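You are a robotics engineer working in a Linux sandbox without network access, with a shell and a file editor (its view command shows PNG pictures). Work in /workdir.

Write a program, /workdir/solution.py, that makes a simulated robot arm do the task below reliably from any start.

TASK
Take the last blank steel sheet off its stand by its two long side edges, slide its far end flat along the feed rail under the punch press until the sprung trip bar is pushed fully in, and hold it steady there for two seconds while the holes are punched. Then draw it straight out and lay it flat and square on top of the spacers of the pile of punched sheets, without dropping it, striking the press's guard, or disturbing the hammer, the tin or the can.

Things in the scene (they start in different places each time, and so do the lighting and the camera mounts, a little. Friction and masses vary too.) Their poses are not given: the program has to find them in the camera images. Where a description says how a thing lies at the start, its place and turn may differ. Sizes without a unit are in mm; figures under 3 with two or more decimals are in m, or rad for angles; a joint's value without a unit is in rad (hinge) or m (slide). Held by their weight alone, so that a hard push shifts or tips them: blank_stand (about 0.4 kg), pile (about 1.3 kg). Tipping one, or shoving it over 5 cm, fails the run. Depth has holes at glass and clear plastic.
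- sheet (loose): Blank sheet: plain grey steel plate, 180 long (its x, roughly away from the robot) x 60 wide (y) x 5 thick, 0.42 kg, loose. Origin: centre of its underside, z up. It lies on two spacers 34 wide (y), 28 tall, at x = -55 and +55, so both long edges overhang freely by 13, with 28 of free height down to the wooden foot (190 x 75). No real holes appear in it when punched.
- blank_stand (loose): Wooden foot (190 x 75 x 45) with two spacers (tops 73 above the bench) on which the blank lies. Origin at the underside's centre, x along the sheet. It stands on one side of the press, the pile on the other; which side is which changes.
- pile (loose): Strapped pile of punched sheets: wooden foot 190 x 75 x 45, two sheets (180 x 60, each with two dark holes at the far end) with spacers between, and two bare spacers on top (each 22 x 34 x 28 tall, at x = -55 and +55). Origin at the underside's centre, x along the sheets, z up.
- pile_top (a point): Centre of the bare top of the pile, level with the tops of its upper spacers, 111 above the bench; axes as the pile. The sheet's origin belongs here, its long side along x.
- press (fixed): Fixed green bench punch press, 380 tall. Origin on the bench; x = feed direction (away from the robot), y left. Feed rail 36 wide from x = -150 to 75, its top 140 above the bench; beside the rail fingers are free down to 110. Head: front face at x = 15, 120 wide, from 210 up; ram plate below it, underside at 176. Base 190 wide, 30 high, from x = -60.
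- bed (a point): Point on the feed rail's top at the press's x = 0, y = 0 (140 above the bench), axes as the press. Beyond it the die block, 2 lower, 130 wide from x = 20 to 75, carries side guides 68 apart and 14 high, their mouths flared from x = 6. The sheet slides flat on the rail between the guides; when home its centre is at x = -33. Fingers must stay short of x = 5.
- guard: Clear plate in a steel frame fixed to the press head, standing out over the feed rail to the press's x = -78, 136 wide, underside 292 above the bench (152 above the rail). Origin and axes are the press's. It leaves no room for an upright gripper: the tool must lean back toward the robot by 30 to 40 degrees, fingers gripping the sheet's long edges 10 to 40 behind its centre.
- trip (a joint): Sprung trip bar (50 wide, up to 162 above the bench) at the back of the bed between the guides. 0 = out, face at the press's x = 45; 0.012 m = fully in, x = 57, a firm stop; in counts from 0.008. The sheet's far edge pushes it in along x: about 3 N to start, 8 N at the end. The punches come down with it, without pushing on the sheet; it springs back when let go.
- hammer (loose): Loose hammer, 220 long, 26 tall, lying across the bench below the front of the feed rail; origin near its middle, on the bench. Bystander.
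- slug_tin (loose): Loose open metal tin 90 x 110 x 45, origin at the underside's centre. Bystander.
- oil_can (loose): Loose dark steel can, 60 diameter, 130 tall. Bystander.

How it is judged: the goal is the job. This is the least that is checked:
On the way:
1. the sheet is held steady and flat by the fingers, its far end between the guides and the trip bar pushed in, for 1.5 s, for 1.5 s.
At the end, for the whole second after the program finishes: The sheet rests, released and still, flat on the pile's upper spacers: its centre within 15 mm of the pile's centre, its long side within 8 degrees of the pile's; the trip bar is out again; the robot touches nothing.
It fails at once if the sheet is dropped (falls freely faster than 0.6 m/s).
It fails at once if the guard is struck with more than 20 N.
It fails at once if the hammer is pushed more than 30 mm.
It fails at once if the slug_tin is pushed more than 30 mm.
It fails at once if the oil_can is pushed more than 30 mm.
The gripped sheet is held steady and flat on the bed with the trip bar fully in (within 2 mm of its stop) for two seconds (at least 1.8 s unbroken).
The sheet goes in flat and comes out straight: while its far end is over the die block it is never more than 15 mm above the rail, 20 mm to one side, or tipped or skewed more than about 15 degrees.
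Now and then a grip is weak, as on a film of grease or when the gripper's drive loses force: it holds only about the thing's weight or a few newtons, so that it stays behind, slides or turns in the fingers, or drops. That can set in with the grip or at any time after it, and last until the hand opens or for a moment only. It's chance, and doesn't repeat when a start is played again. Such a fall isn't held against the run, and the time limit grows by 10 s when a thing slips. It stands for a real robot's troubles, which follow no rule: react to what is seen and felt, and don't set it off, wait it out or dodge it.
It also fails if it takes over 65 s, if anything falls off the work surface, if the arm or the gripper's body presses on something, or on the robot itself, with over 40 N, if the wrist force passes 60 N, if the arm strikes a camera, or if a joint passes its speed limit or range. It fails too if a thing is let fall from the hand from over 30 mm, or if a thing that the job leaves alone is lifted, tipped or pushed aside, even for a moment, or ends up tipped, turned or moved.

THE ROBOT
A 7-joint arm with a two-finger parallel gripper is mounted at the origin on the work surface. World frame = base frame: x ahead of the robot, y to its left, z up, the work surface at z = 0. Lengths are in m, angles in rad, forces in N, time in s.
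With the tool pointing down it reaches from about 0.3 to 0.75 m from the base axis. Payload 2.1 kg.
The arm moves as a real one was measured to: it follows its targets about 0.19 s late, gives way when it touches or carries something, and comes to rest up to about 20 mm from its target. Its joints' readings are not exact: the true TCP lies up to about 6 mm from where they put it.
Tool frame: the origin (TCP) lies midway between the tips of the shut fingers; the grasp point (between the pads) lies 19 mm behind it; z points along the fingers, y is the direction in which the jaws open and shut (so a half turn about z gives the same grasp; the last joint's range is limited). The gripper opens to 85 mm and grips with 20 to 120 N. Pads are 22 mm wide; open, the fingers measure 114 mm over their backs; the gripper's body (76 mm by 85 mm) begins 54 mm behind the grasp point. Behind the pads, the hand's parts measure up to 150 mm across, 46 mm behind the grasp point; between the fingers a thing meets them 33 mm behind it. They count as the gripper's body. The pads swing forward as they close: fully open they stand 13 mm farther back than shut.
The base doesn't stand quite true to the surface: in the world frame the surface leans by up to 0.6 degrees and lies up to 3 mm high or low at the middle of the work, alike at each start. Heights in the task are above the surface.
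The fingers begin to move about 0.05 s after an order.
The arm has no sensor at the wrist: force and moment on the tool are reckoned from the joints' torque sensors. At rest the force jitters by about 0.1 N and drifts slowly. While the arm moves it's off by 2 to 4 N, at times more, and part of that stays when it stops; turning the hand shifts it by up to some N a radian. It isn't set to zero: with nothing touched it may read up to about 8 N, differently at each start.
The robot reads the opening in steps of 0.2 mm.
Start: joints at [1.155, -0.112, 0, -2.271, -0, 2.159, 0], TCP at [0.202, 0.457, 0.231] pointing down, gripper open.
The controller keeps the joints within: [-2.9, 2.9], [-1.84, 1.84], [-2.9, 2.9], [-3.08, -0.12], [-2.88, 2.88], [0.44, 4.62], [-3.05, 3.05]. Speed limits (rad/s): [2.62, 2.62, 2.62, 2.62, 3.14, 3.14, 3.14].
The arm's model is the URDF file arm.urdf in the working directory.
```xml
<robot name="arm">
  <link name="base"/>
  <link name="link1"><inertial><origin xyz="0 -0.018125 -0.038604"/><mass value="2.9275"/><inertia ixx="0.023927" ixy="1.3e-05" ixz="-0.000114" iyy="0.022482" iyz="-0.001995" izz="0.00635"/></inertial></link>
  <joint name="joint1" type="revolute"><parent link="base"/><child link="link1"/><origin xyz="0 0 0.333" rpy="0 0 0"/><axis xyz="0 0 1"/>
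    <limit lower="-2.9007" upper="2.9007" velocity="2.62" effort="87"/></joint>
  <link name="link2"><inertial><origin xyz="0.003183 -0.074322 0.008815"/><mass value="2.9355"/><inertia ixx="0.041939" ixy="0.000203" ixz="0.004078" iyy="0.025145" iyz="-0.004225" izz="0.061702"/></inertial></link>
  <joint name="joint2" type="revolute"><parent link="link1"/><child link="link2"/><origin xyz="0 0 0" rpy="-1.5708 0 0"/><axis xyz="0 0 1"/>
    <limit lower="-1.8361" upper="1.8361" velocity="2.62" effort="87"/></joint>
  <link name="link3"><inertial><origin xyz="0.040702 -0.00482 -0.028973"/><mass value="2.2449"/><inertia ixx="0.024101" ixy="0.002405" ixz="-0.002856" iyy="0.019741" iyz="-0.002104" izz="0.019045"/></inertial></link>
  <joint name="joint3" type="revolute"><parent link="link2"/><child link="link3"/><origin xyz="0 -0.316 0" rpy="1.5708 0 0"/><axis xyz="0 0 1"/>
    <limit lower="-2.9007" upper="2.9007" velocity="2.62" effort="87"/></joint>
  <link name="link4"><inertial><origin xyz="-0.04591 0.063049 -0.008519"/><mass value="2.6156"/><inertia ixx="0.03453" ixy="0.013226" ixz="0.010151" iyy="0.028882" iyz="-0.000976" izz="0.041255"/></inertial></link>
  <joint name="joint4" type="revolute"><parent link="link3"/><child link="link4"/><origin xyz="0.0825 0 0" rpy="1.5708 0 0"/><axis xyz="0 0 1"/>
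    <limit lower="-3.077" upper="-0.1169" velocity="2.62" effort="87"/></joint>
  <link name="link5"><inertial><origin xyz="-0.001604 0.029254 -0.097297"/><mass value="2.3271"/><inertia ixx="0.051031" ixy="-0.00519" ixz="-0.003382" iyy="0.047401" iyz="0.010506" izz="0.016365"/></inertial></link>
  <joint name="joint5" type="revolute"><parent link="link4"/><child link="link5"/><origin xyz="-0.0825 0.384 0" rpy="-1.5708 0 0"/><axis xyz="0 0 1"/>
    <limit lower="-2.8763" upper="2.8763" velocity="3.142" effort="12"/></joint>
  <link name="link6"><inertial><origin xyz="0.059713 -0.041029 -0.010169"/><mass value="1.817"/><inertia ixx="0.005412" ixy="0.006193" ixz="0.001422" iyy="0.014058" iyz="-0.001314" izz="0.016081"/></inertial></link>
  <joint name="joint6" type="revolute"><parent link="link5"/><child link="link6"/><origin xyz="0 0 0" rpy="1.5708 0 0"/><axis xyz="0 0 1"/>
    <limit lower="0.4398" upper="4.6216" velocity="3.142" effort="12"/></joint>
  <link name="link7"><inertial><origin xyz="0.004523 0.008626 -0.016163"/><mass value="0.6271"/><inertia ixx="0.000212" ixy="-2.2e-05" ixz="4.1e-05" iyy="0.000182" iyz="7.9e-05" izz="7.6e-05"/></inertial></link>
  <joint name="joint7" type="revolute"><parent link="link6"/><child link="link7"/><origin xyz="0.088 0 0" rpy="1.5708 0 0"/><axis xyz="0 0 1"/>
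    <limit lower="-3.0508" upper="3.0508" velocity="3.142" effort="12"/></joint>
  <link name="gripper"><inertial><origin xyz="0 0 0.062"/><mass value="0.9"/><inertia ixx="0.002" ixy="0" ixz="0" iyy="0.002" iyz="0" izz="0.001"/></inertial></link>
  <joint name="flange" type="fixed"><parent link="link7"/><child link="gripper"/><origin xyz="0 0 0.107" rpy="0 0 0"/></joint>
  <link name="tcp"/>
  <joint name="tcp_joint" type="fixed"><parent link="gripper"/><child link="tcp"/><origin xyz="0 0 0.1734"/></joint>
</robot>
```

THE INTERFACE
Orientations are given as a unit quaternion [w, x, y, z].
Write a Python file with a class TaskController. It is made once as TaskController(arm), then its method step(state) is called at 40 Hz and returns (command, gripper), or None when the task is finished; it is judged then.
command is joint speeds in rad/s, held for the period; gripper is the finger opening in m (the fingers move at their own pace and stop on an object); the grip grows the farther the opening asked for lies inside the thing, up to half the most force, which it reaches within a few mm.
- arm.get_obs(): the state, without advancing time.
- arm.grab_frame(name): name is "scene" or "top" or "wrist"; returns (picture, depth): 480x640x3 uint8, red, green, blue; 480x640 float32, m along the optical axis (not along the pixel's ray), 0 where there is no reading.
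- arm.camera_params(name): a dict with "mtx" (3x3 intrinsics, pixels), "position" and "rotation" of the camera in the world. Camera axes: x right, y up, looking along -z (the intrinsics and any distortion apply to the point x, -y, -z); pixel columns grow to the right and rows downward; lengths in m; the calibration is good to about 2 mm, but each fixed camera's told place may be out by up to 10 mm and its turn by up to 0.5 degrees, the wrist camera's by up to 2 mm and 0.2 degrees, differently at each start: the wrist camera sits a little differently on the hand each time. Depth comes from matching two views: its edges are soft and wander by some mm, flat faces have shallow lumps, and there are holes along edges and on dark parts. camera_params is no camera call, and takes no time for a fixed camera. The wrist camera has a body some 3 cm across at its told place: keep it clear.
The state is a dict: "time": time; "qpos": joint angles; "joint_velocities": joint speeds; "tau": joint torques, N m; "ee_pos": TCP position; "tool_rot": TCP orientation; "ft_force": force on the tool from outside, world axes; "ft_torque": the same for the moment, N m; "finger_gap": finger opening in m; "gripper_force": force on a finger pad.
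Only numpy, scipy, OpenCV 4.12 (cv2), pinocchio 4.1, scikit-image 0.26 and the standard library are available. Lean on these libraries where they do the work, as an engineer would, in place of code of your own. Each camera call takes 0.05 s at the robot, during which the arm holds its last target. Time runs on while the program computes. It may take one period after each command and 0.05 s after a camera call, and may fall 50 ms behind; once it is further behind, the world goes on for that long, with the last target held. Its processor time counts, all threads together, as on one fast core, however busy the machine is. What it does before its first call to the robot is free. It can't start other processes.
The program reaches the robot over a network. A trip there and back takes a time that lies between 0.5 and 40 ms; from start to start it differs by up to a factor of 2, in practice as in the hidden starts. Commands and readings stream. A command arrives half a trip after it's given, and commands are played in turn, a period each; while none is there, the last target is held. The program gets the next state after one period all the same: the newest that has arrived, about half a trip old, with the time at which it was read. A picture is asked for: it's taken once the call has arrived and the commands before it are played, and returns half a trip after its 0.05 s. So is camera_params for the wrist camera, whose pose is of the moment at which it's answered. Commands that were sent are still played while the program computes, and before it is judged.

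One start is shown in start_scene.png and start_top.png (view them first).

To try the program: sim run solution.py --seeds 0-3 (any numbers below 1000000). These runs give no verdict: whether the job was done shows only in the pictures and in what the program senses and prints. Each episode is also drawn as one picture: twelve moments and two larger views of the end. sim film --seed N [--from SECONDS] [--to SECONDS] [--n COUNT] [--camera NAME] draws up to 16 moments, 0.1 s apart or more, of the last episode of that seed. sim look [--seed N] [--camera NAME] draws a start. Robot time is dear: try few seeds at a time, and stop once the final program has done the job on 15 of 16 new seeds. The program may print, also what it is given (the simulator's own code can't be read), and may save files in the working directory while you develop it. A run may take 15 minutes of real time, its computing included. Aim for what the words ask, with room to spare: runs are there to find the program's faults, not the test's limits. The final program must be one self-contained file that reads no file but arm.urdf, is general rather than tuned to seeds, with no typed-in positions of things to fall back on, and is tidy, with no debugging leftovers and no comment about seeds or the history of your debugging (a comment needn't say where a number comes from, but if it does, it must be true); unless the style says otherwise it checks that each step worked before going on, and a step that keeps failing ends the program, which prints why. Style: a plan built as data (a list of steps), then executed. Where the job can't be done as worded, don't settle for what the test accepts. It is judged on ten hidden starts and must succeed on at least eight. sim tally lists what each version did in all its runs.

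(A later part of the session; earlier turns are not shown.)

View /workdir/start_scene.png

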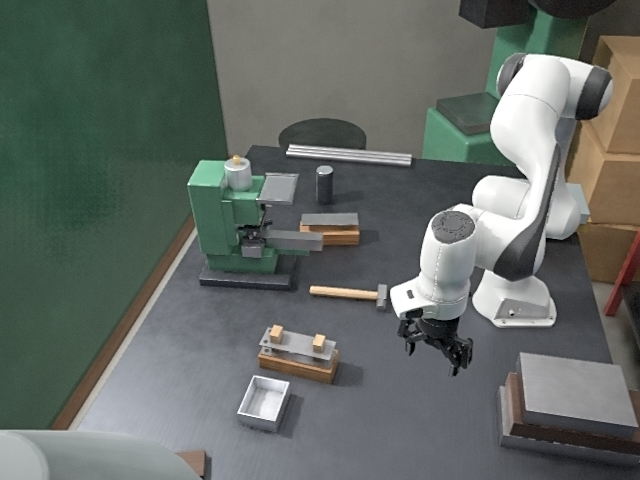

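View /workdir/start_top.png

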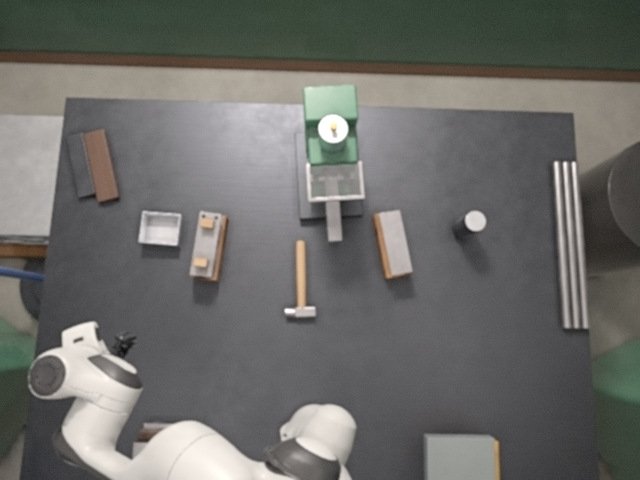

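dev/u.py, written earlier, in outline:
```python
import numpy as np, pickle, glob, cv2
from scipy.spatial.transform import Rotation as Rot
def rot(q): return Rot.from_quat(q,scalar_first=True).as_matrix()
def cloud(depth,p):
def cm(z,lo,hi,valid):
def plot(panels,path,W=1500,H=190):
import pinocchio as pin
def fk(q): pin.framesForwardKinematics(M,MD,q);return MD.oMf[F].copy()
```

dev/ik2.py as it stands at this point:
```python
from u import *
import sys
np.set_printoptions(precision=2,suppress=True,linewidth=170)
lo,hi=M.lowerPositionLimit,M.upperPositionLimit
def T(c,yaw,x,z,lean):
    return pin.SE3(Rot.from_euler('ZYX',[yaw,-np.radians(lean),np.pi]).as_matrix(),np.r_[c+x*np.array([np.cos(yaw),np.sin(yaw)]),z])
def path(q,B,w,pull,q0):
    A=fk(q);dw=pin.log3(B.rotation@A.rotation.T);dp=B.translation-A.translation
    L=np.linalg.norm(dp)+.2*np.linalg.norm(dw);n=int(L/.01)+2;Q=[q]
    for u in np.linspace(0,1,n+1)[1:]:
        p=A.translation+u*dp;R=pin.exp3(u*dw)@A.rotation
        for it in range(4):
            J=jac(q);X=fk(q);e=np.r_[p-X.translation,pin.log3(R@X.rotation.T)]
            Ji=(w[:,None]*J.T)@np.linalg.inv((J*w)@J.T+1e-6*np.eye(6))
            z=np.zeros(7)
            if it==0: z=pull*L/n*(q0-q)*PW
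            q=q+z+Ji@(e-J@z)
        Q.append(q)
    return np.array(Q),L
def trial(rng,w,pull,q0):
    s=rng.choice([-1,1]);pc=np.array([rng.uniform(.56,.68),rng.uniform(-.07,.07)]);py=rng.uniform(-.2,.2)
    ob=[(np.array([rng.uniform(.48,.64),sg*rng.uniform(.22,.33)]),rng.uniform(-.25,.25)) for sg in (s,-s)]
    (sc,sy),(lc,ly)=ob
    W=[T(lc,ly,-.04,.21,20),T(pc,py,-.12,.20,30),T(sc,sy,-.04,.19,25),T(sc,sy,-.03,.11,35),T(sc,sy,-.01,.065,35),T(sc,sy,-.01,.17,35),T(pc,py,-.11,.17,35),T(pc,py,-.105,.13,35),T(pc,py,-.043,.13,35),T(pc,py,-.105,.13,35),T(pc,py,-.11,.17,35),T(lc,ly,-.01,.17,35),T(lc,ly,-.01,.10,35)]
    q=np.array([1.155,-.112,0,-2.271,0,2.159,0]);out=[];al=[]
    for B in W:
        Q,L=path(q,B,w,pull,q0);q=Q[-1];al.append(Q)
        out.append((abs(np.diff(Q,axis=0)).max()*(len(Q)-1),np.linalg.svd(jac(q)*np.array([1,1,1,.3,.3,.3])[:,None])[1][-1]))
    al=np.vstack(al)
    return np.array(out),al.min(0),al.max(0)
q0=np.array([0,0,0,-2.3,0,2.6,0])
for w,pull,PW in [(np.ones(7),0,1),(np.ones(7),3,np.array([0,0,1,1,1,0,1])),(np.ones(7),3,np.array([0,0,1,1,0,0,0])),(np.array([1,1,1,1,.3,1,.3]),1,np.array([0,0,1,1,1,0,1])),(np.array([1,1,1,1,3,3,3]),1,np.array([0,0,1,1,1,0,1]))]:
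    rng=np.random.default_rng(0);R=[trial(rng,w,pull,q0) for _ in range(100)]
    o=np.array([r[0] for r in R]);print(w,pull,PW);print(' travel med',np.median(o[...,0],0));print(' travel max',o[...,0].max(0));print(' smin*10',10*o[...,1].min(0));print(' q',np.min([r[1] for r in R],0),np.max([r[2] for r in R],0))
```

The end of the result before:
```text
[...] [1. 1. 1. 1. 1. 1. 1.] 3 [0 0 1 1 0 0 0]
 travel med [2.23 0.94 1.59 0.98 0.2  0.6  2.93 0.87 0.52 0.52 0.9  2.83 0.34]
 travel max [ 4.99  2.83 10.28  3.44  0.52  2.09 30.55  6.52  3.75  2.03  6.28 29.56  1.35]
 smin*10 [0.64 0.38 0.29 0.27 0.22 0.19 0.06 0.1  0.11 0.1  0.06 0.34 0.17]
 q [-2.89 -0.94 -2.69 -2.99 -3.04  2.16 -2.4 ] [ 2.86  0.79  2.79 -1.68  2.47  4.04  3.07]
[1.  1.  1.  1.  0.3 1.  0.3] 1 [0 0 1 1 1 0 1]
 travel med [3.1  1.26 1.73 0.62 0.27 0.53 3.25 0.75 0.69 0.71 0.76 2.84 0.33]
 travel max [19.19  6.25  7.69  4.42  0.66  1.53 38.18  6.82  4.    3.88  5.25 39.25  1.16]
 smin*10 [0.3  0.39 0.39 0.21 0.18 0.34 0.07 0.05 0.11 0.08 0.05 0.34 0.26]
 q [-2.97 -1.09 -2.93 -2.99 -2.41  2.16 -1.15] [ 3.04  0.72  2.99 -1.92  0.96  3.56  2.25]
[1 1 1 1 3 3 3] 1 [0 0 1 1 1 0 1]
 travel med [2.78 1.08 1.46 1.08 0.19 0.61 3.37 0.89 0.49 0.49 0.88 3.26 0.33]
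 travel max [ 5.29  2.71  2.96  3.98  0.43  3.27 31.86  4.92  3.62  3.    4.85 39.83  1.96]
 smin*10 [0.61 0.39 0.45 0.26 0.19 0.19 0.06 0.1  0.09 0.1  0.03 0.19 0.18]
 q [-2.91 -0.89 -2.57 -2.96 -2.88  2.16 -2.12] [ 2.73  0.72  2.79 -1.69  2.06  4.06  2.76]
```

```bash
cd /workdir/dev; cat > ik3.py <<'E'
from u import *
np.set_printoptions(precision=2,suppress=True,linewidth=170)
S=np.array([1,1,1,.3,.3,.3])[:,None]
def T(c,yaw,x,z,lean):
    return pin.SE3(Rot.from_euler('ZYX',[yaw,-np.radians(lean),np.pi]).as_matrix(),np.r_[c+x*np.array([np.cos(yaw),np.sin(yaw)]),z])
def ik(q,B,n=60):
    for it in range(n):
        J=jac(q);X=fk(q);e=np.r_[B.translation-X.translation,pin.log3(B.rotation@X.rotation.T)]
        if abs(e).max()<1e-5: return q
        d=J.T@np.linalg.solve(J@J.T+1e-5*np.eye(6),e);q=q+d*min(1,.3/abs(d).max())
def loop(B,q):
    q=ik(q,B);n=None;out=[]
    for i in range(400):
        J=jac(q);v=np.linalg.svd(J)[2][-1]
        if n is not None and v@n<0:v=-v
        n=v;out.append(q);q=ik(q+.1*v,B)
        if i>10 and abs((q-out[0]+np.pi)%(2*np.pi)-np.pi).max()<.06:break
    return out
if __name__=='__main__':
  for c,y in (((.62,0),0),((.62,0),.2),((.57,0),.1),((.68,0),.1)):
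    B=T(np.array(c),y,-.07,.13,35);print(c,y)
    for q in loop(B,np.array([0,0,0,-2.7,0,3.3,0.]))[::5]:
        J=jac(q);print(q,'smin %.3f'%np.linalg.svd(J*S)[1][-1],'dq/dx',(np.linalg.pinv(J)@np.r_[np.cos(y),np.sin(y),0,0,0,0]*.06))
E
python3 ik3.py
```

```text
(0.62, 0) 0
[-0.    0.08  0.   -2.71  0.    3.4  -0.  ] smin 0.022 dq/dx [ 0.    0.13 -0.    0.19  0.   -0.06 -0.  ]
[ 0.29  0.09 -0.33 -2.71 -0.18  3.4   0.16] smin 0.022 dq/dx [-0.18  0.13  0.13  0.2  -0.27 -0.06  0.24]
[ 0.55  0.1  -0.64 -2.69 -0.4   3.41  0.35] smin 0.021 dq/dx [-0.45  0.14  0.36  0.23 -0.46 -0.06  0.41]
[ 0.75  0.14 -0.9  -2.66 -0.67  3.42  0.6 ] smin 0.022 dq/dx [-0.69  0.11  0.63  0.25 -0.41 -0.06  0.38]
[ 0.88  0.2  -1.09 -2.6  -0.98  3.45  0.9 ] smin 0.025 dq/dx [-0.65  0.05  0.64  0.25 -0.28 -0.07  0.28]
[ 1.02  0.34 -1.27 -2.53 -1.24  3.56  1.21] smin 0.031 dq/dx [-0.41  0.03  0.4   0.26 -0.23 -0.06  0.26]
[ 1.13  0.62 -1.42 -2.47 -1.31  3.8   1.44] smin 0.051 dq/dx [-0.21  0.02  0.2   0.24 -0.12 -0.04  0.18]
[ 1.16  0.97 -1.52 -2.43 -1.26  4.1   1.6 ] smin 0.080 dq/dx [-0.14  0.    0.1   0.23 -0.06 -0.05  0.13]
[ 1.16  1.32 -1.61 -2.4  -1.16  4.39  1.76] smin 0.106 dq/dx [-0.11 -0.01  0.04  0.23 -0.03 -0.06  0.11]
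[ 1.12  1.66 -1.7  -2.35 -1.03  4.65  1.94] smin 0.129 dq/dx [-0.1  -0.03 -0.    0.23 -0.02 -0.08  0.09]
[ 1.04  1.98 -1.83 -2.31 -0.86  4.88  2.14] smin 0.139 dq/dx [-0.1  -0.06 -0.03  0.22 -0.01 -0.1   0.07]
[ 0.92  2.25 -2.02 -2.27 -0.66  5.05  2.38] smin 0.135 dq/dx [-0.09 -0.09 -0.05  0.22 -0.02 -0.11  0.04]
[ 0.73  2.44 -2.27 -2.23 -0.46  5.15  2.61] smin 0.133 dq/dx [-0.07 -0.11 -0.04  0.22 -0.03 -0.12  0.  ]
[ 0.48  2.57 -2.57 -2.21 -0.27  5.21  2.83] smin 0.141 dq/dx [-0.04 -0.12 -0.02  0.22 -0.03 -0.11 -0.01]
[ 0.21  2.62 -2.9  -2.2  -0.11  5.23  3.02] smin 0.153 dq/dx [-0.02 -0.11 -0.01  0.22 -0.01 -0.11 -0.01]
[-0.08  2.63 -3.24 -2.2   0.04  5.24  3.19] smin 0.156 dq/dx [ 0.01 -0.11  0.    0.22  0.01 -0.11  0.  ]
[-0.37  2.6  -3.57 -2.21  0.2   5.22  3.37] smin 0.147 dq/dx [ 0.03 -0.11  0.01  0.22  0.02 -0.11  0.01]
[-0.63  2.5  -3.89 -2.22  0.37  5.18  3.57] smin 0.136 dq/dx [ 0.06 -0.12  0.03  0.22  0.03 -0.12  0.  ]
[-0.84  2.34 -4.16 -2.25  0.57  5.1   3.8 ] smin 0.133 dq/dx [ 0.09 -0.1   0.05  0.22  0.03 -0.12 -0.02]
[-1.    2.1  -4.38 -2.29  0.77  4.96  4.04] smin 0.138 dq/dx [ 0.1  -0.08  0.04  0.22  0.01 -0.11 -0.06]
[-1.09  1.8  -4.53 -2.34  0.96  4.76  4.26] smin 0.136 dq/dx [ 0.1  -0.05  0.02  0.22  0.01 -0.09 -0.09]
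[-1.14  1.47 -4.64 -2.38  1.11  4.5   4.45] smin 0.117 dq/dx [ 0.11 -0.02 -0.02  0.23  0.02 -0.07 -0.1 ]
[-1.16  1.12 -4.73 -2.42  1.22  4.22  4.61] smin 0.091 dq/dx [ 0.12 -0.   -0.07  0.23  0.05 -0.05 -0.12]
[-1.15  0.77 -4.81 -2.46  1.3   3.93  4.77] smin 0.063 dq/dx [ 0.17  0.01 -0.15  0.23  0.09 -0.04 -0.15]
[-1.07  0.44 -4.94 -2.5   1.29  3.65  4.96] smin 0.038 dq/dx [ 0.3   0.03 -0.29  0.25  0.18 -0.04 -0.23]
[-0.94  0.24 -5.12 -2.57  1.1   3.48  5.25] smin 0.027 dq/dx [ 0.57  0.03 -0.56  0.25  0.26 -0.07 -0.27]
[-0.81  0.16 -5.3  -2.64  0.8   3.43  5.56] smin 0.023 dq/dx [ 0.71  0.08 -0.67  0.25  0.34 -0.06 -0.33]
[-0.65  0.12 -5.52 -2.68  0.51  3.41  5.84] smin 0.021 dq/dx [ 0.57  0.13 -0.49  0.24  0.47 -0.05 -0.43]
[-0.41  0.09 -5.81 -2.7   0.27  3.4   6.05] smin 0.021 dq/dx [ 0.29  0.13 -0.21  0.21  0.37 -0.06 -0.33]
[-0.12  0.08 -6.14 -2.71  0.07  3.4   6.22] smin 0.022 dq/dx [ 0.07  0.13 -0.05  0.19  0.12 -0.06 -0.1 ]
(0.62, 0) 0.2
[-0.59  0.16  0.28 -2.52 -1.26  3.4   0.79] smin 0.010 dq/dx [-0.15  0.15  0.22  0.25 -0.29 -0.12  0.32]
[-0.27  0.17 -0.06 -2.49 -1.37  3.45  0.92] smin 0.013 dq/dx [-0.08  0.14  0.14  0.29 -0.39 -0.07  0.46]
[ 0.07  0.19 -0.41 -2.47 -1.41  3.5   1.  ] smin 0.018 dq/dx [-0.03  0.14  0.09  0.28 -0.31 -0.02  0.41]
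[ 0.41  0.24 -0.76 -2.46 -1.43  3.58  1.06] smin 0.026 dq/dx [-0.04  0.16  0.08  0.26 -0.21  0.03  0.34]
[ 0.72  0.37 -1.09 -2.44 -1.41  3.72  1.13] smin 0.041 dq/dx [-0.1   0.16  0.13  0.25 -0.11  0.05  0.27]
[ 0.92  0.64 -1.32 -2.41 -1.35  3.96  1.23] smin 0.067 dq/dx [-0.12  0.07  0.14  0.23 -0.06 -0.02  0.19]
[ 0.99  0.97 -1.46 -2.38 -1.26  4.25  1.36] smin 0.095 dq/dx [-0.08  0.02  0.08  0.22 -0.04 -0.06  0.15]
[ 1.01  1.32 -1.56 -2.34 -1.13  4.53  1.51] smin 0.120 dq/dx [-0.06 -0.01  0.03  0.22 -0.02 -0.08  0.14]
[ 0.98  1.65 -1.67 -2.3  -0.97  4.79  1.69] smin 0.139 dq/dx [-0.05 -0.03 -0.01  0.21 -0.01 -0.1   0.12]
[ 0.92  1.96 -1.81 -2.26 -0.77  4.99  1.91] smin 0.143 dq/dx [-0.05 -0.06 -0.04  0.21 -0.02 -0.12  0.09]
[ 0.81  2.22 -2.   -2.22 -0.55  5.13  2.17] smin 0.137 dq/dx [-0.05 -0.08 -0.05  0.21 -0.03 -0.12  0.06]
[ 0.64  2.41 -2.24 -2.19 -0.32  5.21  2.42] smin 0.133 dq/dx [-0.04 -0.1  -0.05  0.21 -0.05 -0.12  0.02]
[ 0.41  2.54 -2.54 -2.17 -0.12  5.25  2.65] smin 0.139 dq/dx [-0.02 -0.11 -0.04  0.21 -0.05 -0.11  0.  ]
[ 0.14  2.61 -2.86 -2.17  0.06  5.25  2.85] smin 0.151 dq/dx [-0.   -0.11 -0.03  0.21 -0.04 -0.11  0.  ]
[-0.14  2.62 -3.19 -2.18  0.22  5.23  3.02] smin 0.156 dq/dx [ 0.02 -0.11 -0.02  0.21 -0.02 -0.11  0.01]
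[-0.43  2.59 -3.53 -2.19  0.37  5.2   3.2 ] smin 0.149 dq/dx [ 0.05 -0.11 -0.01  0.21 -0.   -0.11  0.02]
[-0.7   2.51 -3.85 -2.21  0.54  5.14  3.38] smin 0.139 dq/dx [ 0.08 -0.12  0.01  0.21  0.01 -0.11  0.01]
[-0.93  2.35 -4.13 -2.25  0.72  5.03  3.59] smin 0.134 dq/dx [ 0.11 -0.11  0.03  0.21  0.01 -0.11 -0.  ]
[-1.09  2.1  -4.35 -2.29  0.91  4.85  3.8 ] smin 0.136 dq/dx [ 0.13 -0.08  0.03  0.22 -0.   -0.09 -0.03]
[-1.2   1.8  -4.5  -2.33  1.08  4.62  3.99] smin 0.126 dq/dx [ 0.14 -0.05  0.01  0.22  0.   -0.06 -0.05]
[-1.26  1.46 -4.61 -2.37  1.22  4.35  4.15] smin 0.103 dq/dx [ 0.15 -0.02 -0.03  0.22  0.02 -0.04 -0.06]
[-1.29  1.11 -4.69 -2.4   1.33  4.05  4.29] smin 0.075 dq/dx [ 0.17 -0.01 -0.08  0.22  0.05 -0.02 -0.08]
[-1.3   0.75 -4.77 -2.43  1.41  3.75  4.41] smin 0.044 dq/dx [ 0.23  0.01 -0.17  0.24  0.11 -0.01 -0.13]
[-1.26  0.43 -4.87 -2.48  1.39  3.46  4.61] smin 0.020 dq/dx [ 0.44 -0.16 -0.42  0.24  0.26 -0.17 -0.17]
[-1.27  0.33 -4.9  -2.57  1.08  3.38  4.95] smin 0.043 dq/dx [ 0.5  -0.09 -0.48  0.18  0.01 -0.11  0.06]
[-1.3   0.29 -4.92 -2.64  0.73  3.36  5.29] smin 0.053 dq/dx [ 0.53 -0.03 -0.5   0.19  0.02 -0.07  0.03]
[-1.31  0.25 -4.98 -2.68  0.36  3.36  5.62] smin 0.046 dq/dx [ 0.57  0.   -0.51  0.19  0.08 -0.05 -0.03]
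[-1.29  0.22 -5.09 -2.69 -0.01  3.36  5.93] smin 0.039 dq/dx [ 0.59  0.04 -0.49  0.18  0.18 -0.05 -0.11]
[-1.2   0.19 -5.26 -2.68 -0.36  3.36  6.23] smin 0.031 dq/dx [ 0.53  0.07 -0.41  0.16  0.26 -0.06 -0.17]
[-1.06  0.18 -5.46 -2.64 -0.69  3.36  6.52] smin 0.022 dq/dx [ 0.39  0.1  -0.27  0.15  0.25 -0.07 -0.17]
[-0.89  0.17 -5.68 -2.59 -0.99  3.37  6.79] smin 0.014 dq/dx [ 0.14  0.12 -0.05  0.16  0.11 -0.1  -0.06]
[-0.65  0.17 -5.95 -2.53 -1.23  3.4   7.04] smin 0.010 dq/dx [-0.14  0.15  0.21  0.23 -0.22 -0.13  0.25]
(0.57, 0) 0.1
[-0.08 -0.01 -0.12 -2.83 -0.58  3.46  0.31] smin 0.022 dq/dx [ 0.02  0.13  0.01  0.19 -0.08 -0.05  0.12]
[-0.44 -0.01  0.23 -2.82 -0.59  3.46  0.32] smin 0.022 dq/dx [ 0.04  0.13  0.04  0.17  0.12 -0.07 -0.06]
[-0.79 -0.01  0.59 -2.82 -0.6   3.46  0.33] smin 0.021 dq/dx [ 0.05  0.14  0.07  0.14  0.32 -0.09 -0.24]
[-1.15 -0.01  0.94 -2.82 -0.62  3.46  0.34] smin 0.018 dq/dx [ 0.06  0.18  0.12  0.11  0.59 -0.11 -0.49]
[-1.5  -0.02  1.29 -2.82 -0.65  3.46  0.37] smin 0.014 dq/dx [-0.01  0.28  0.29  0.03  1.1  -0.17 -0.97]
[-1.84 -0.05  1.59 -2.8  -0.77  3.48  0.49] smin 0.010 dq/dx [-1.36  0.39  1.68 -0.04  1.33 -0.26 -1.23]
[-1.95 -0.17  1.66 -2.73 -1.07  3.56  0.8 ] smin 0.028 dq/dx [-0.7   0.07  0.76  0.18  0.01 -0.12  0.02]
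[-1.96 -0.44  1.63 -2.67 -1.24  3.78  1.1 ] smin 0.051 dq/dx [-0.25  0.03  0.28  0.21 -0.07 -0.09  0.13]
[-1.95 -0.79  1.59 -2.62 -1.24  4.07  1.29] smin 0.075 dq/dx [-0.12  0.01  0.13  0.21 -0.05 -0.07  0.13]
[-1.97 -1.14  1.55 -2.58 -1.17  4.37  1.45] smin 0.101 dq/dx [-0.08  0.01  0.06  0.21 -0.03 -0.07  0.12]
[-1.99 -1.5   1.5  -2.54 -1.06  4.65  1.62] smin 0.124 dq/dx [-0.06  0.02  0.01  0.21 -0.01 -0.08  0.12]
[-2.04 -1.83  1.42 -2.5  -0.91  4.9   1.83] smin 0.142 dq/dx [-0.06  0.04 -0.03  0.21 -0.01 -0.1   0.1 ]
[-2.12 -2.13  1.3  -2.45 -0.72  5.09  2.07] smin 0.136 dq/dx [-0.07  0.07 -0.05  0.2  -0.02 -0.11  0.07]
[-2.26 -2.38  1.11 -2.41 -0.51  5.22  2.33] smin 0.125 dq/dx [-0.07  0.09 -0.06  0.2  -0.04 -0.12  0.03]
[-2.46 -2.56  0.85 -2.39 -0.3   5.29  2.58] smin 0.124 dq/dx [-0.05  0.1  -0.05  0.2  -0.05 -0.11 -0.  ]
[-2.71 -2.66  0.55 -2.37 -0.13  5.32  2.8 ] smin 0.136 dq/dx [-0.03  0.1  -0.03  0.2  -0.05 -0.11 -0.01]
[-3.   -2.71  0.21 -2.37  0.02  5.33  2.97] smin 0.155 dq/dx [-0.    0.1  -0.02  0.2  -0.03 -0.1  -0.01]
[-3.3  -2.72 -0.12 -2.38  0.15  5.32  3.14] smin 0.158 dq/dx [ 0.02  0.1  -0.01  0.2  -0.01 -0.1   0.01]
[-3.6  -2.69 -0.46 -2.38  0.29  5.3   3.3 ] smin 0.142 dq/dx [ 0.04  0.11  0.    0.2   0.01 -0.1   0.02]
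[-3.88 -2.59 -0.78 -2.4   0.45  5.25  3.5 ] smin 0.127 dq/dx [ 0.07  0.12  0.02  0.2   0.02 -0.11  0.02]
[-4.11 -2.43 -1.05 -2.43  0.63  5.16  3.72] smin 0.124 dq/dx [ 0.1   0.11  0.05  0.2   0.02 -0.11 -0.  ]
[-4.27 -2.18 -1.25 -2.47  0.82  5.    3.96] smin 0.132 dq/dx [ 0.12  0.08  0.05  0.21  0.   -0.1  -0.04]
[-4.37 -1.87 -1.38 -2.52  0.99  4.78  4.18] smin 0.135 dq/dx [ 0.12  0.05  0.02  0.21 -0.   -0.07 -0.06]
[-4.43 -1.53 -1.45 -2.56  1.12  4.51  4.36] smin 0.114 dq/dx [ 0.12  0.03 -0.02  0.21  0.01 -0.05 -0.07]
[-4.48 -1.18 -1.49 -2.6   1.21  4.22  4.53] smin 0.089 dq/dx [ 0.14  0.02 -0.07  0.21  0.03 -0.05 -0.08]
[-4.52 -0.82 -1.51 -2.64  1.26  3.92  4.7 ] smin 0.062 dq/dx [ 0.19  0.04 -0.14  0.21  0.06 -0.06 -0.08]
[-4.58 -0.5  -1.5  -2.7   1.19  3.65  4.93] smin 0.044 dq/dx [ 0.27  0.12 -0.26  0.19  0.05 -0.12 -0.02]
[-4.68 -0.32 -1.45 -2.77  0.93  3.51  5.25] smin 0.041 dq/dx [ 0.39  0.12 -0.39  0.17 -0.07 -0.1   0.09]
[-4.8  -0.22 -1.4  -2.82  0.59  3.46  5.58] smin 0.031 dq/dx [ 0.54  0.09 -0.56  0.17 -0.14 -0.07  0.14]
[-4.93 -0.16 -1.36 -2.86  0.24  3.44  5.89] smin 0.022 dq/dx [ 0.77  0.09 -0.79  0.17 -0.19 -0.05  0.19]
[-5.06 -0.09 -1.31 -2.86 -0.13  3.44  6.2 ] smin 0.014 dq/dx [ 1.23  0.12 -1.29  0.19 -0.39 -0.04  0.36]
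[-5.27 -0.03 -1.18 -2.84 -0.44  3.45  6.47] smin 0.009 dq/dx [ 1.03  0.4  -1.4   0.35 -1.77  0.04  1.6 ]
[-5.62 -0.01 -0.86 -2.83 -0.54  3.45  6.55] smin 0.016 dq/dx [ 0.03  0.25 -0.17  0.28 -0.86  0.01  0.82]
[-5.98 -0.01 -0.51 -2.83 -0.57  3.46  6.58] smin 0.020 dq/dx [ 0.    0.16 -0.04  0.23 -0.37 -0.03  0.38]
(0.68, 0) 0.1
[-0.39  0.23  0.22 -2.45 -0.75  3.31  0.48] smin 0.019 dq/dx [-0.08  0.13  0.12  0.2   0.01 -0.1   0.  ]
[-0.42  0.25  0.21 -2.38 -1.11  3.3   0.81] smin 0.012 dq/dx [-0.35  0.14  0.43  0.16  0.12 -0.15 -0.14]
[-0.63  0.28  0.41 -2.32 -1.39  3.24  1.05] smin 0.013 dq/dx [-0.17  0.13  0.25  0.08  0.44 -0.13 -0.45]
[-0.94  0.35  0.74 -2.3  -1.53  3.14  1.12] smin 0.024 dq/dx [ 0.04  0.15  0.04  0.13  0.26 -0.12 -0.28]
[-1.23  0.5   1.06 -2.31 -1.63  2.97  1.12] smin 0.043 dq/dx [ 0.14  0.16 -0.05  0.16  0.13 -0.12 -0.17]
[-1.43  0.77  1.29 -2.32 -1.74  2.71  1.06] smin 0.072 dq/dx [ 0.19  0.09 -0.09  0.18  0.07 -0.06 -0.09]
[-1.52  1.11  1.44 -2.34 -1.85  2.42  0.97] smin 0.103 dq/dx [ 0.18  0.04 -0.05  0.19  0.04 -0.02 -0.05]
[-1.56  1.46  1.53 -2.37 -1.98  2.12  0.86] smin 0.130 dq/dx [ 0.17  0.02 -0.01  0.19  0.01 -0.   -0.03]
[-1.57  1.81  1.6  -2.4  -2.12  1.84  0.73] smin 0.140 dq/dx [ 0.17  0.01  0.03  0.19 -0.01  0.01 -0.02]
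[-1.55  2.17  1.66 -2.43 -2.29  1.58  0.57] smin 0.118 dq/dx [ 0.2  -0.01  0.09  0.19 -0.02  0.03 -0.01]
[-1.51  2.51  1.72 -2.47 -2.5   1.37  0.38] smin 0.087 dq/dx [ 0.26 -0.05  0.18  0.2  -0.01  0.05  0.01]
[-1.38  2.81  1.84 -2.49 -2.74  1.23  0.17] smin 0.057 dq/dx [ 0.32 -0.2   0.27  0.21  0.11  0.11  0.12]
[-1.1   2.98  2.12 -2.51 -2.91  1.18  0.03] smin 0.068 dq/dx [ 0.1  -0.26  0.08  0.21  0.18  0.1   0.18]
[-0.75  3.04  2.46 -2.51 -2.98  1.16 -0.03] smin 0.100 dq/dx [ 0.03 -0.18  0.01  0.2   0.09  0.07  0.1 ]
[-0.4   3.05  2.81 -2.51 -3.01  1.16 -0.07] smin 0.126 dq/dx [ 0.02 -0.15 -0.    0.2   0.03  0.06  0.05]
[-0.04  3.06  3.16 -2.51 -3.04  1.16 -0.09] smin 0.138 dq/dx [ 0.01 -0.14 -0.01  0.2  -0.02  0.06  0.01]
[ 0.31  3.05  3.51 -2.51 -3.07  1.15 -0.12] smin 0.125 dq/dx [ 0.01 -0.15 -0.02  0.2  -0.07  0.05 -0.04]
[ 0.66  3.03  3.86 -2.51 -3.11  1.15 -0.15] smin 0.098 dq/dx [-0.01 -0.18 -0.04  0.2  -0.13  0.06 -0.09]
[ 1.01  2.97  4.2  -2.51 -3.19  1.15 -0.22] smin 0.065 dq/dx [-0.09 -0.25 -0.12  0.2  -0.22  0.07 -0.17]
[ 1.29  2.79  4.46 -2.51 -3.37  1.18 -0.38] smin 0.057 dq/dx [-0.29 -0.17 -0.29  0.2  -0.13  0.09 -0.09]
[ 1.41  2.5   4.56 -2.49 -3.63  1.28 -0.61] smin 0.086 dq/dx [-0.21 -0.04 -0.17  0.2  -0.01  0.07  0.02]
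[ 1.46  2.17  4.61 -2.45 -3.87  1.45 -0.82] smin 0.116 dq/dx [-0.16 -0.01 -0.08  0.2   0.01  0.05  0.04]
[ 1.48  1.82  4.66 -2.42 -4.07  1.69 -1.  ] smin 0.138 dq/dx [-0.14  0.01 -0.03  0.19  0.01  0.03  0.05]
[ 1.48  1.46  4.72 -2.39 -4.23  1.95 -1.14] smin 0.142 dq/dx [-0.13  0.02  0.02  0.19 -0.01  0.02  0.06]
[ 1.45  1.11  4.81 -2.36 -4.36  2.24 -1.26] smin 0.120 dq/dx [-0.15  0.04  0.07  0.19 -0.03  0.    0.08]
[ 1.38  0.77  4.93 -2.33 -4.48  2.54 -1.36] smin 0.090 dq/dx [-0.17  0.09  0.11  0.18 -0.05 -0.04  0.1 ]
[ 1.2   0.48  5.15 -2.31 -4.58  2.8  -1.43] smin 0.062 dq/dx [-0.14  0.17  0.09  0.17 -0.08 -0.1   0.16]
[ 0.92  0.32  5.47 -2.31 -4.65  2.97 -1.47] smin 0.043 dq/dx [-0.06  0.17  0.02  0.16 -0.15 -0.1   0.21]
[ 0.59  0.25  5.82 -2.3  -4.71  3.07 -1.48] smin 0.031 dq/dx [-0.01  0.14 -0.01  0.14 -0.24 -0.06  0.27]
[ 0.25  0.23  6.18 -2.3  -4.76  3.15 -1.47] smin 0.023 dq/dx [ 0.03  0.12 -0.04  0.12 -0.36 -0.02  0.36]
[-0.09  0.23  6.53 -2.31 -4.84  3.21 -1.44] smin 0.016 dq/dx [ 0.13  0.1  -0.15  0.07 -0.56 -0.01  0.55]
[-0.39  0.25  6.83 -2.35 -5.03  3.28 -1.29] smin 0.012 dq/dx [ 0.63  0.02 -0.69  0.07 -0.54 -0.12  0.58]
[-0.52  0.26  6.93 -2.42 -5.36  3.31 -0.99] smin 0.020 dq/dx [ 0.63  0.04 -0.65  0.18 -0.08 -0.12  0.12]
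[-0.55  0.24  6.9  -2.48 -5.73  3.32 -0.66] smin 0.029 dq/dx [ 0.49  0.07 -0.48  0.2   0.05 -0.09 -0.01]
[-0.52  0.23  6.81 -2.51 -6.1   3.32 -0.34] smin 0.032 dq/dx [ 0.37  0.1  -0.33  0.2   0.09 -0.07 -0.05]
[-0.47  0.23  6.68 -2.51 -6.46  3.32 -0.02] smin 0.030 dq/dx [ 0.22  0.11 -0.18  0.19  0.07 -0.07 -0.04]
[-0.41  0.23  6.56 -2.48 -6.82  3.32  0.29] smin 0.024 dq/dx [ 0.05  0.12 -0.    0.19  0.03 -0.08 -0.01]
```

```bash
cd /workdir/dev; cat > ik4.py <<'E'
import ik3
from u import *
src=open('ik2.py').read().split('q0=np.array([0,0,0')[0]
src=src.replace("q=np.array([1.155,-.112,0,-2.271,0,2.159,0]);out","q=ik3.ik(q0+np.r_[np.arctan2(lc[1],lc[0]),[0]*6],W[0],200);out")
exec(src)
for q0,pull,PW in [(np.array([1.1,.8,-1.45,-2.4,-1.3,3.9,1.5]),0,1),(np.array([1.1,.8,-1.45,-2.4,-1.3,3.9,1.5]),5,np.array([0,1,1,0,1,1,0])),(np.array([1.1,1.,-1.45,-2.4,-1.3,3.9,1.5]),10,np.array([0,1,0,0,0,1,0])),
  (np.array([1.2,.9,-1.35,-2.4,1.8,2.4,-1.3]),0,1),(np.array([1.2,.9,-1.35,-2.4,1.8,2.4,-1.3]),5,np.array([0,1,1,0,1,1,0])),(np.array([1.2,1.1,-1.35,-2.4,1.8,2.4,-1.3]),10,np.array([0,1,0,0,0,0,0])),(np.array([1.2,1.3,-1.35,-2.4,1.8,2.4,-1.3]),10,np.array([0,1,0,0,0,0,0]))]:
    w=np.ones(7);rng=np.random.default_rng(0);R=[trial(rng,w,pull,q0) for _ in range(100)]
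    o=np.array([r[0] for r in R]);print(q0,pull,PW);print(' travel med',np.median(o[...,0],0));print(' travel max',o[...,0].max(0));print(' smin*10',10*o[...,1].min(0));print(' q',np.min([r[1] for r in R],0),np.max([r[2] for r in R],0))
E
python3 ik4.py
```

```text
[ 1.1   0.8  -1.45 -2.4  -1.3   3.9   1.5 ] 0 1
 travel med [0.   1.34 1.44 0.55 0.12 0.33 1.7  0.23 0.27 0.28 0.24 1.45 0.17]
 travel max [ 0.    4.75  3.43  1.28  0.25  0.92 13.22  5.91  3.17  4.15  3.45 17.1   2.77]
 smin*10 [0.26 0.57 0.6  0.45 0.42 0.45 0.06 0.08 0.14 0.08 0.08 0.34 0.12]
 q [-2.46 -0.8  -2.4  -2.82 -6.06  2.44  0.34] [ 2.69  1.48  2.73 -0.79 -0.56  4.55  6.48]
[ 1.1   0.8  -1.45 -2.4  -1.3   3.9   1.5 ] 5 [0 1 1 0 1 1 0]
 travel med [0.   1.33 1.27 0.47 0.11 0.28 1.33 0.19 0.25 0.25 0.2  1.22 0.16]
 travel max [0.   4.77 2.68 0.89 0.21 0.58 2.48 0.24 0.3  0.3  0.24 2.59 0.35]
 smin*10 [0.26 0.77 0.61 0.54 0.49 0.58 0.58 0.52 0.5  0.52 0.58 0.6  0.5 ]
 q [-0.1   0.59 -1.99 -2.79 -2.04  3.79  0.84] [ 1.92  1.43 -1.   -0.79 -1.06  4.55  3.51]
[ 1.1   1.   -1.45 -2.4  -1.3   3.9   1.5 ] 10 [0 1 0 0 0 1 0]
 travel med [0.   1.36 1.32 0.54 0.12 0.3  1.41 0.19 0.25 0.25 0.18 1.22 0.17]
 travel max [ 0.    4.71  2.7   0.96  0.23  0.54 17.41  4.35  1.7   2.06  3.56  5.25  0.53]
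 smin*10 [0.26 0.68 0.6  0.43 0.4  0.63 0.1  0.11 0.09 0.11 0.09 0.39 0.26]
 q [-0.24 -0.66 -5.42 -2.86 -3.34  2.93 -0.09] [ 5.28  1.31  0.   -0.8  -0.09  4.56  3.67]
[ 1.2   0.9  -1.35 -2.4   1.8   2.4  -1.3 ] 0 1
 travel med [0.   1.05 1.13 0.5  0.14 0.3  1.22 0.16 0.23 0.23 0.16 1.16 0.2 ]
 travel max [ 0.    1.77  4.69  3.39  0.81  7.32 12.74  4.56  2.42  3.37  5.45 32.9   0.85]
 smin*10 [1.12 0.92 0.41 0.22 0.27 0.17 0.07 0.11 0.13 0.11 0.05 0.41 0.32]
 q [-2.89 -0.83 -3.65 -2.92 -1.91  1.79 -2.66] [ 3.83  1.52  2.77 -1.84  2.41  4.04  2.49]
[ 1.2   0.9  -1.35 -2.4   1.8   2.4  -1.3 ] 5 [0 1 1 0 1 1 0]
 travel med [0.   1.03 1.04 0.45 0.13 0.29 1.05 0.16 0.21 0.21 0.16 0.99 0.18]
 travel max [0.   1.75 1.87 0.64 0.23 0.42 1.91 0.2  0.26 0.26 0.2  2.   0.28]
 smin*10 [1.12 1.05 1.15 0.88 0.85 0.91 0.83 0.81 0.88 0.81 0.83 0.89 0.81]
 q [ 0.39  0.63 -2.06 -2.84  1.02  1.98 -2.09] [ 2.35  1.39 -1.1  -1.84  2.07  2.62  0.26]
[ 1.2   1.1  -1.35 -2.4   1.8   2.4  -1.3 ] 10 [0 1 0 0 0 0 0]
 travel med [0.   0.98 1.01 0.42 0.12 0.28 1.   0.14 0.2  0.2  0.14 0.92 0.17]
 travel max [0.   1.6  1.78 0.61 0.18 0.39 2.04 0.19 0.26 0.26 0.19 1.95 0.23]
 smin*10 [1.18 1.04 1.24 0.9  0.83 0.95 0.83 0.82 0.9  0.84 0.87 0.99 0.85]
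 q [ 0.48  0.8  -2.04 -2.85  1.08  1.74 -2.05] [ 2.34  1.32 -1.22 -1.84  2.11  2.67  0.25]
[ 1.2   1.3  -1.35 -2.4   1.8   2.4  -1.3 ] 10 [0 1 0 0 0 0 0]
 travel med [0.   0.94 0.97 0.38 0.11 0.25 0.96 0.13 0.2  0.2  0.13 0.89 0.16]
 travel max [0.   1.52 1.62 0.52 0.16 0.33 1.78 0.17 0.25 0.25 0.16 1.79 0.2 ]
 smin*10 [1.22 1.2  1.29 1.08 1.02 1.12 1.04 1.01 1.08 1.02 1.06 1.14 1.02]
 q [ 0.54  0.91 -1.98 -2.86  1.15  1.56 -2.01] [ 2.34  1.49 -1.32 -1.83  2.17  2.44  0.2 ]
```

```bash
cd /workdir; for s in $(seq 4 27); do sim look --seed $s --camera top; done > looks.txt; python3 -c "
import cv2,numpy as np
I=[cv2.imread(l.split()[-1])[70:350,110:540] for l in open('looks.txt')]
cv2.imwrite('m.png',np.vstack([np.hstack(I[i:i+4]) for i in range(0,24,4)]))"; rm looks.txt
```

View /workdir/m.png

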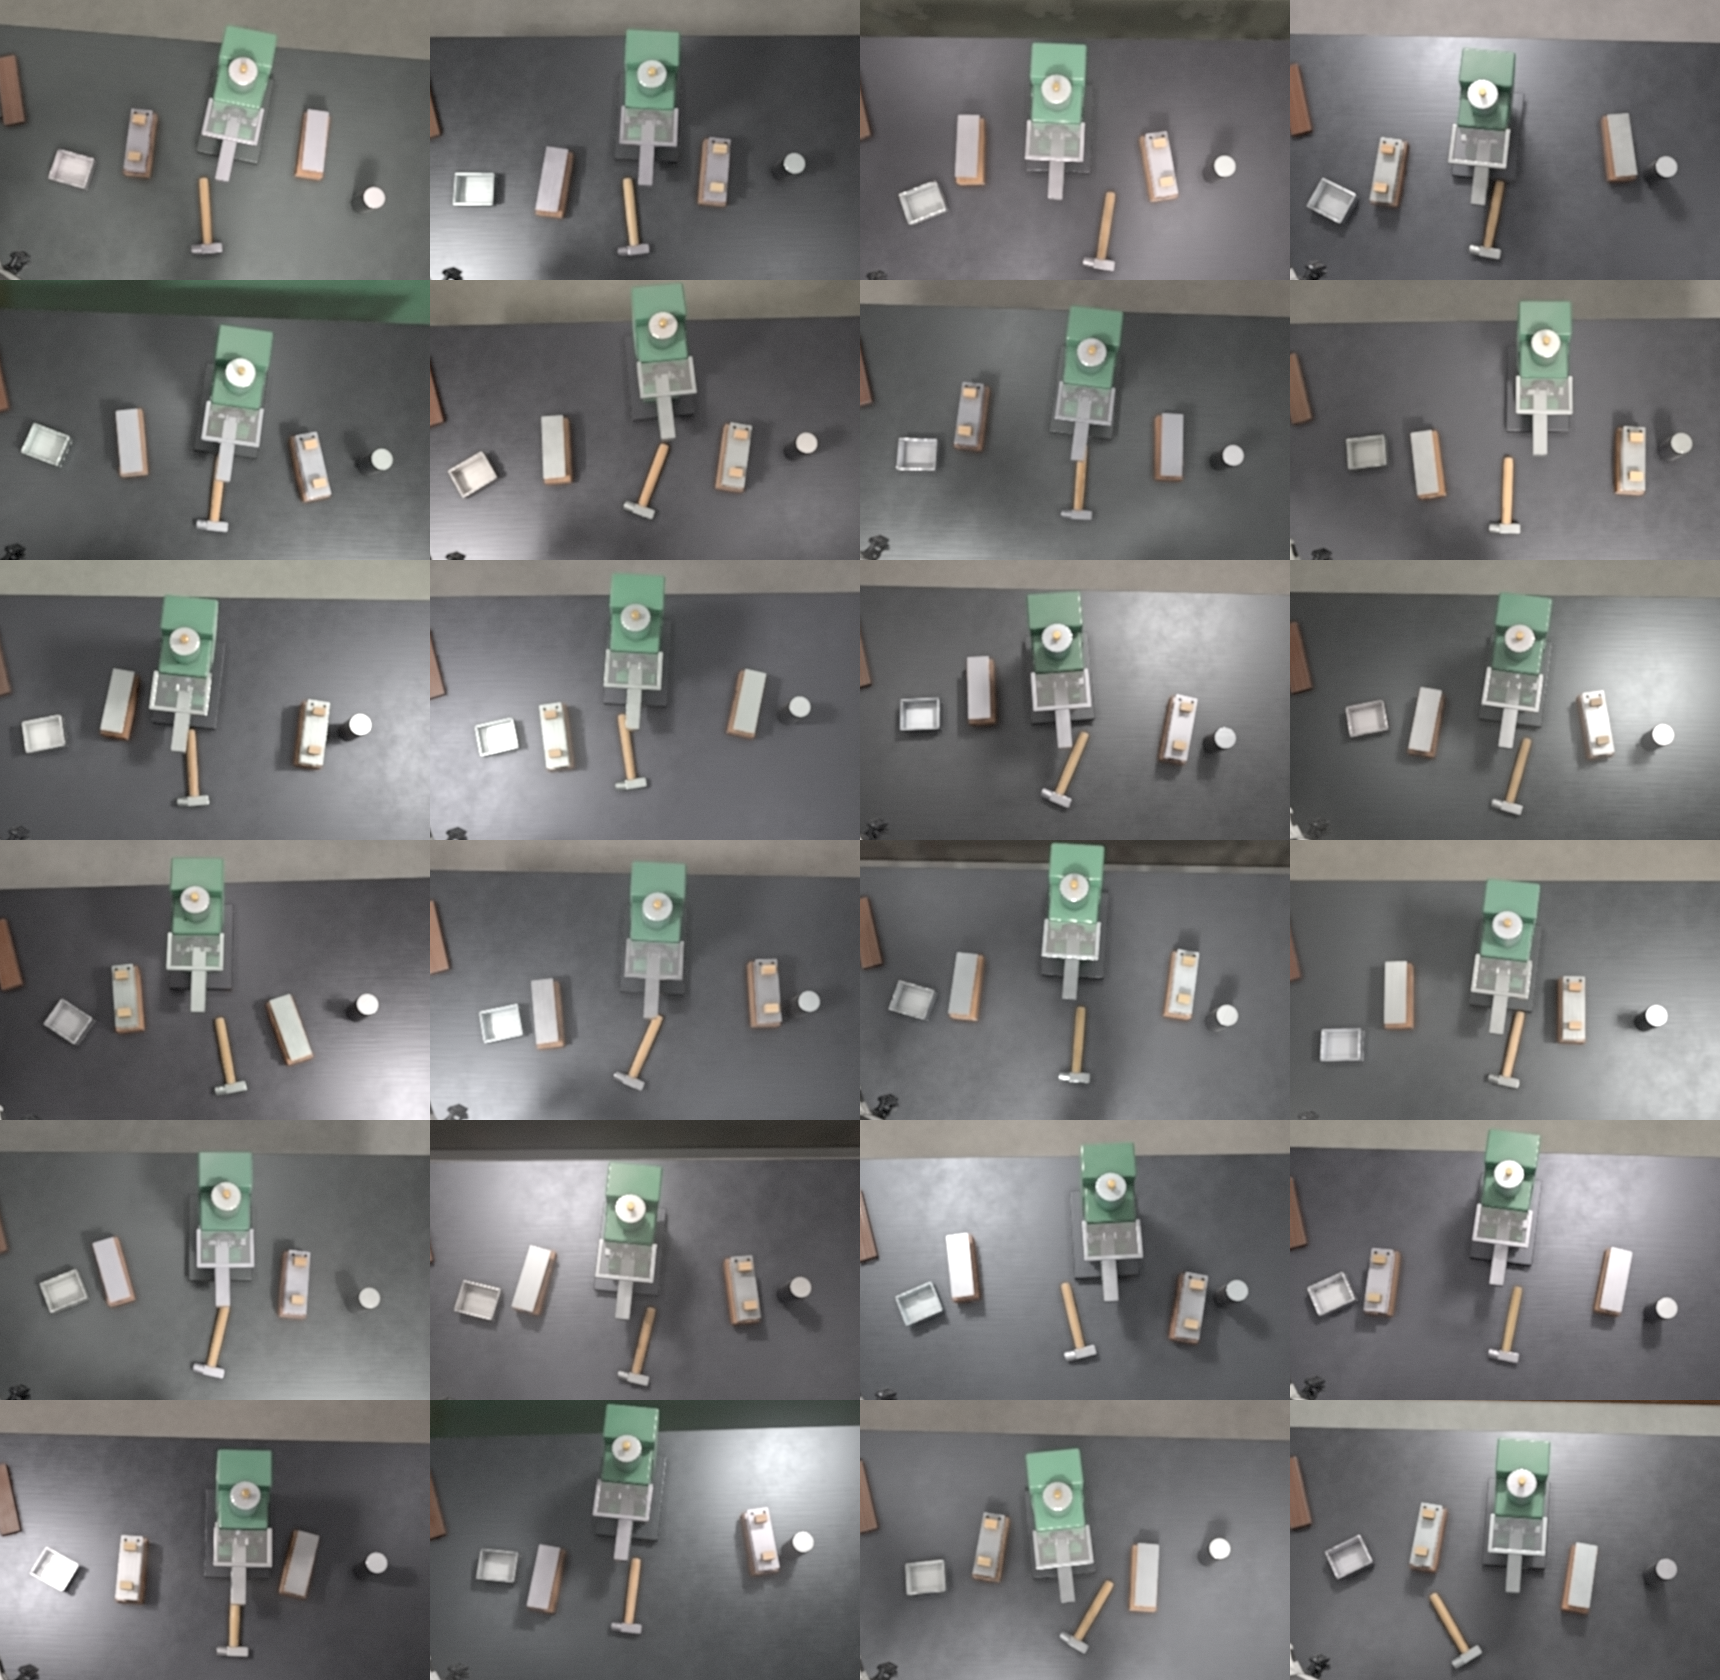

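```bash
cd /workdir/dev; cat > col.py <<'E'
import ik3
from u import *
src=open('ik2.py').read().split('def trial')[0];exec(src)
SP=[(4,(0,0,0),.075),(4,(-.08,.095,0),.065),(5,(0,0,-.22),.06),(5,(0,.03,-.16),.05),(5,(0,.07,-.1),.04),(5,(0,.08,-.05),.045),(5,(0,.075,0),.055),(5,(0,.03,0),.055),(6,(0,0,0),.055),(6,(.088,.03,0),.05),(6,(.088,-.01,0),.05),(7,(0,0,.07),.046),(7,(.05,.05,.085),.03),(7,(0,0,.14),.043),(7,(0,0,.18),.043)]
BOX=[((-.078,-.068,.292),(.015,.068,.305)),((.015,-.06,.176),(.2,.06,.38)),((-.15,-.018,.11),(.075,.018,.14))]
def clear(q,pc,py):
    pin.forwardKinematics(M,MD,q);R=Rot.from_euler('z',py).as_matrix()
    P=(np.array([MD.oMi[j].act(np.array(c,float)) for j,c,r in SP])-np.r_[pc,0])@R
    d=np.array([np.linalg.norm(P-np.clip(P,a,b),axis=1) for a,b in BOX]).min(0)-[s[2] for s in SP]
    return d.min(),d.argmin()
PW=np.array([0,1,0,0,0,0,0]);w=np.ones(7)
for q2 in (.9,1.2):
 for pc,py,sc,sy in [((.56,-.07),0,(.54,-.235),-.2),((.56,-.07),0,(.63,-.235),0),((.56,-.07),0,(.63,-.235),-.25),((.56,-.07),0,(.63,-.235),.25),((.56,-.03),0,(.63,-.235),-.25),((.62,-.06),0,(.6,-.235),-.2)]:
  for sg in (1,-1):
    q0=np.array([1.2*sg,q2,-1.35*sg,-2.4,1.8*sg,2.4,-1.3*sg]);pc=np.array(pc);sc=np.array(sc)
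    q=ik3.ik(q0,T(pc,py,-.2,.17,35),200);o=[]
    for B in [T(pc,py,-.11,.17,35),T(pc,py,-.043,.13,35),T(pc,py,-.11,.17,35),T(sc,sy,-.04,.17,35),T(sc,sy,-.01,.065,35),T(sc,sy,-.01,.1,35)]:
        Q,L=path(q,B,w,10,q0);q=Q[-1];c=min(clear(x,pc,py) for x in Q);o.append((int(c[0]*1e3),int(c[1])))
    print(q2,pc,sc,sy,sg,o,q)
E
python3 col.py
```

```text
0.9 [ 0.56 -0.07] [ 0.54 -0.23] -0.2 1 [(55, 14), (8, 12), (8, 12), (30, 14), (-9, 6), (-9, 6)] [ 1.01  0.87 -1.38 -2.43  1.95  2.37 -1.54]
0.9 [ 0.56 -0.07] [ 0.54 -0.23] -0.2 -1 [(55, 14), (8, 12), (8, 12), (30, 14), (51, 13), (55, 11)] [-1.93  0.94  1.3  -2.39 -1.88  2.67  0.96]
0.9 [ 0.56 -0.07] [ 0.63 -0.23] 0 1 [(55, 14), (8, 12), (8, 12), (0, 13), (-40, 7), (-40, 7)] [ 0.78  0.92 -1.26 -2.15  1.86  2.27 -1.58]
0.9 [ 0.56 -0.07] [ 0.63 -0.23] 0 -1 [(55, 14), (8, 12), (8, 12), (0, 13), (48, 10), (48, 10)] [-1.65  1.    1.18 -2.12 -1.58  2.74  0.54]
0.9 [ 0.56 -0.07] [ 0.63 -0.23] -0.25 1 [(55, 14), (8, 12), (8, 12), (-14, 13), (-55, 7), (-55, 7)] [ 0.87  0.96 -1.25 -2.16  1.88  2.45 -1.31]
0.9 [ 0.56 -0.07] [ 0.63 -0.23] -0.25 -1 [(55, 14), (8, 12), (8, 12), (-14, 13), (7, 10), (7, 10)] [-1.62  0.97  1.21 -2.14 -1.8   2.61  1.01]
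0.9 [ 0.56 -0.07] [ 0.63 -0.23] 0.25 1 [(55, 14), (8, 12), (8, 12), (7, 14), (1, 8), (1, 8)] [ 0.67  0.91 -1.25 -2.09  1.79  2.09 -1.8 ]
0.9 [ 0.56 -0.07] [ 0.63 -0.23] 0.25 -1 [(55, 14), (8, 12), (8, 12), (7, 14), (81, 14), (78, 6)] [-1.67  1.06  1.19 -2.1  -1.24  2.74 -0.03]
0.9 [ 0.56 -0.03] [ 0.63 -0.23] -0.25 1 [(55, 14), (8, 12), (8, 12), (1, 13), (-47, 7), (-47, 7)] [ 0.87  0.96 -1.25 -2.16  1.88  2.45 -1.31]
0.9 [ 0.56 -0.03] [ 0.63 -0.23] -0.25 -1 [(55, 14), (8, 12), (8, 12), (1, 13), (46, 10), (46, 10)] [-1.62  0.98  1.22 -2.15 -1.8   2.6   1.01]
0.9 [ 0.62 -0.06] [ 0.6  -0.23] -0.2 1 [(55, 14), (8, 12), (8, 12), (32, 14), (-8, 6), (-8, 6)] [ 0.91  0.94 -1.3  -2.25  1.91  2.39 -1.42]
0.9 [ 0.62 -0.06] [ 0.6  -0.23] -0.2 -1 [(55, 14), (8, 12), (8, 12), (32, 14), (59, 13), (62, 11)] [-1.73  0.97  1.24 -2.23 -1.81  2.64  0.95]
1.2 [ 0.56 -0.07] [ 0.54 -0.23] -0.2 1 [(55, 14), (8, 12), (8, 12), (30, 14), (-8, 6), (-8, 6)] [ 1.07  1.18 -1.46 -2.45  2.04  2.12 -1.43]
1.2 [ 0.56 -0.07] [ 0.54 -0.23] -0.2 -1 [(55, 14), (8, 12), (8, 12), (30, 14), (51, 13), (55, 11)] [-2.01  1.22  1.4  -2.42 -1.94  2.42  0.85]
1.2 [ 0.56 -0.07] [ 0.63 -0.23] 0 1 [(55, 14), (8, 12), (8, 12), (0, 13), (-45, 7), (-45, 7)] [ 0.86  1.2  -1.41 -2.17  1.99  2.04 -1.5 ]
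1.2 [ 0.56 -0.07] [ 0.63 -0.23] 0 -1 [(55, 14), (8, 12), (8, 12), (0, 13), (48, 10), (48, 10)] [-1.74  1.26  1.33 -2.13 -1.73  2.5   0.52]
1.2 [ 0.56 -0.07] [ 0.63 -0.23] -0.25 1 [(55, 14), (8, 12), (8, 12), (-14, 13), (-55, 7), (-55, 7)] [ 0.95  1.23 -1.39 -2.18  1.99  2.22 -1.21]
1.2 [ 0.56 -0.07] [ 0.63 -0.23] -0.25 -1 [(55, 14), (8, 12), (8, 12), (-14, 13), (7, 10), (7, 10)] [-1.71  1.24  1.36 -2.17 -1.91  2.37  0.93]
1.2 [ 0.56 -0.07] [ 0.63 -0.23] 0.25 1 [(55, 14), (8, 12), (8, 12), (7, 14), (0, 7), (0, 7)] [ 0.75  1.19 -1.41 -2.11  1.95  1.85 -1.73]
1.2 [ 0.56 -0.07] [ 0.63 -0.23] 0.25 -1 [(55, 14), (8, 12), (8, 12), (7, 14), (81, 14), (79, 14)] [-1.75  1.29  1.32 -2.09 -1.46  2.54  0.04]
1.2 [ 0.56 -0.03] [ 0.63 -0.23] -0.25 1 [(55, 14), (8, 12), (8, 12), (1, 13), (-50, 7), (-50, 7)] [ 0.95  1.22 -1.39 -2.18  1.99  2.22 -1.22]
1.2 [ 0.56 -0.03] [ 0.63 -0.23] -0.25 -1 [(55, 14), (8, 12), (8, 12), (1, 13), (46, 10), (46, 10)] [-1.71  1.24  1.36 -2.17 -1.91  2.37  0.93]
1.2 [ 0.62 -0.06] [ 0.6  -0.23] -0.2 1 [(55, 14), (8, 12), (8, 12), (32, 14), (-5, 6), (-5, 6)] [ 0.98  1.21 -1.42 -2.28  2.02  2.16 -1.33]
1.2 [ 0.62 -0.06] [ 0.6  -0.23] -0.2 -1 [(55, 14), (8, 12), (8, 12), (32, 14), (59, 13), (62, 11)] [-1.81  1.24  1.37 -2.25 -1.91  2.4   0.86]
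```

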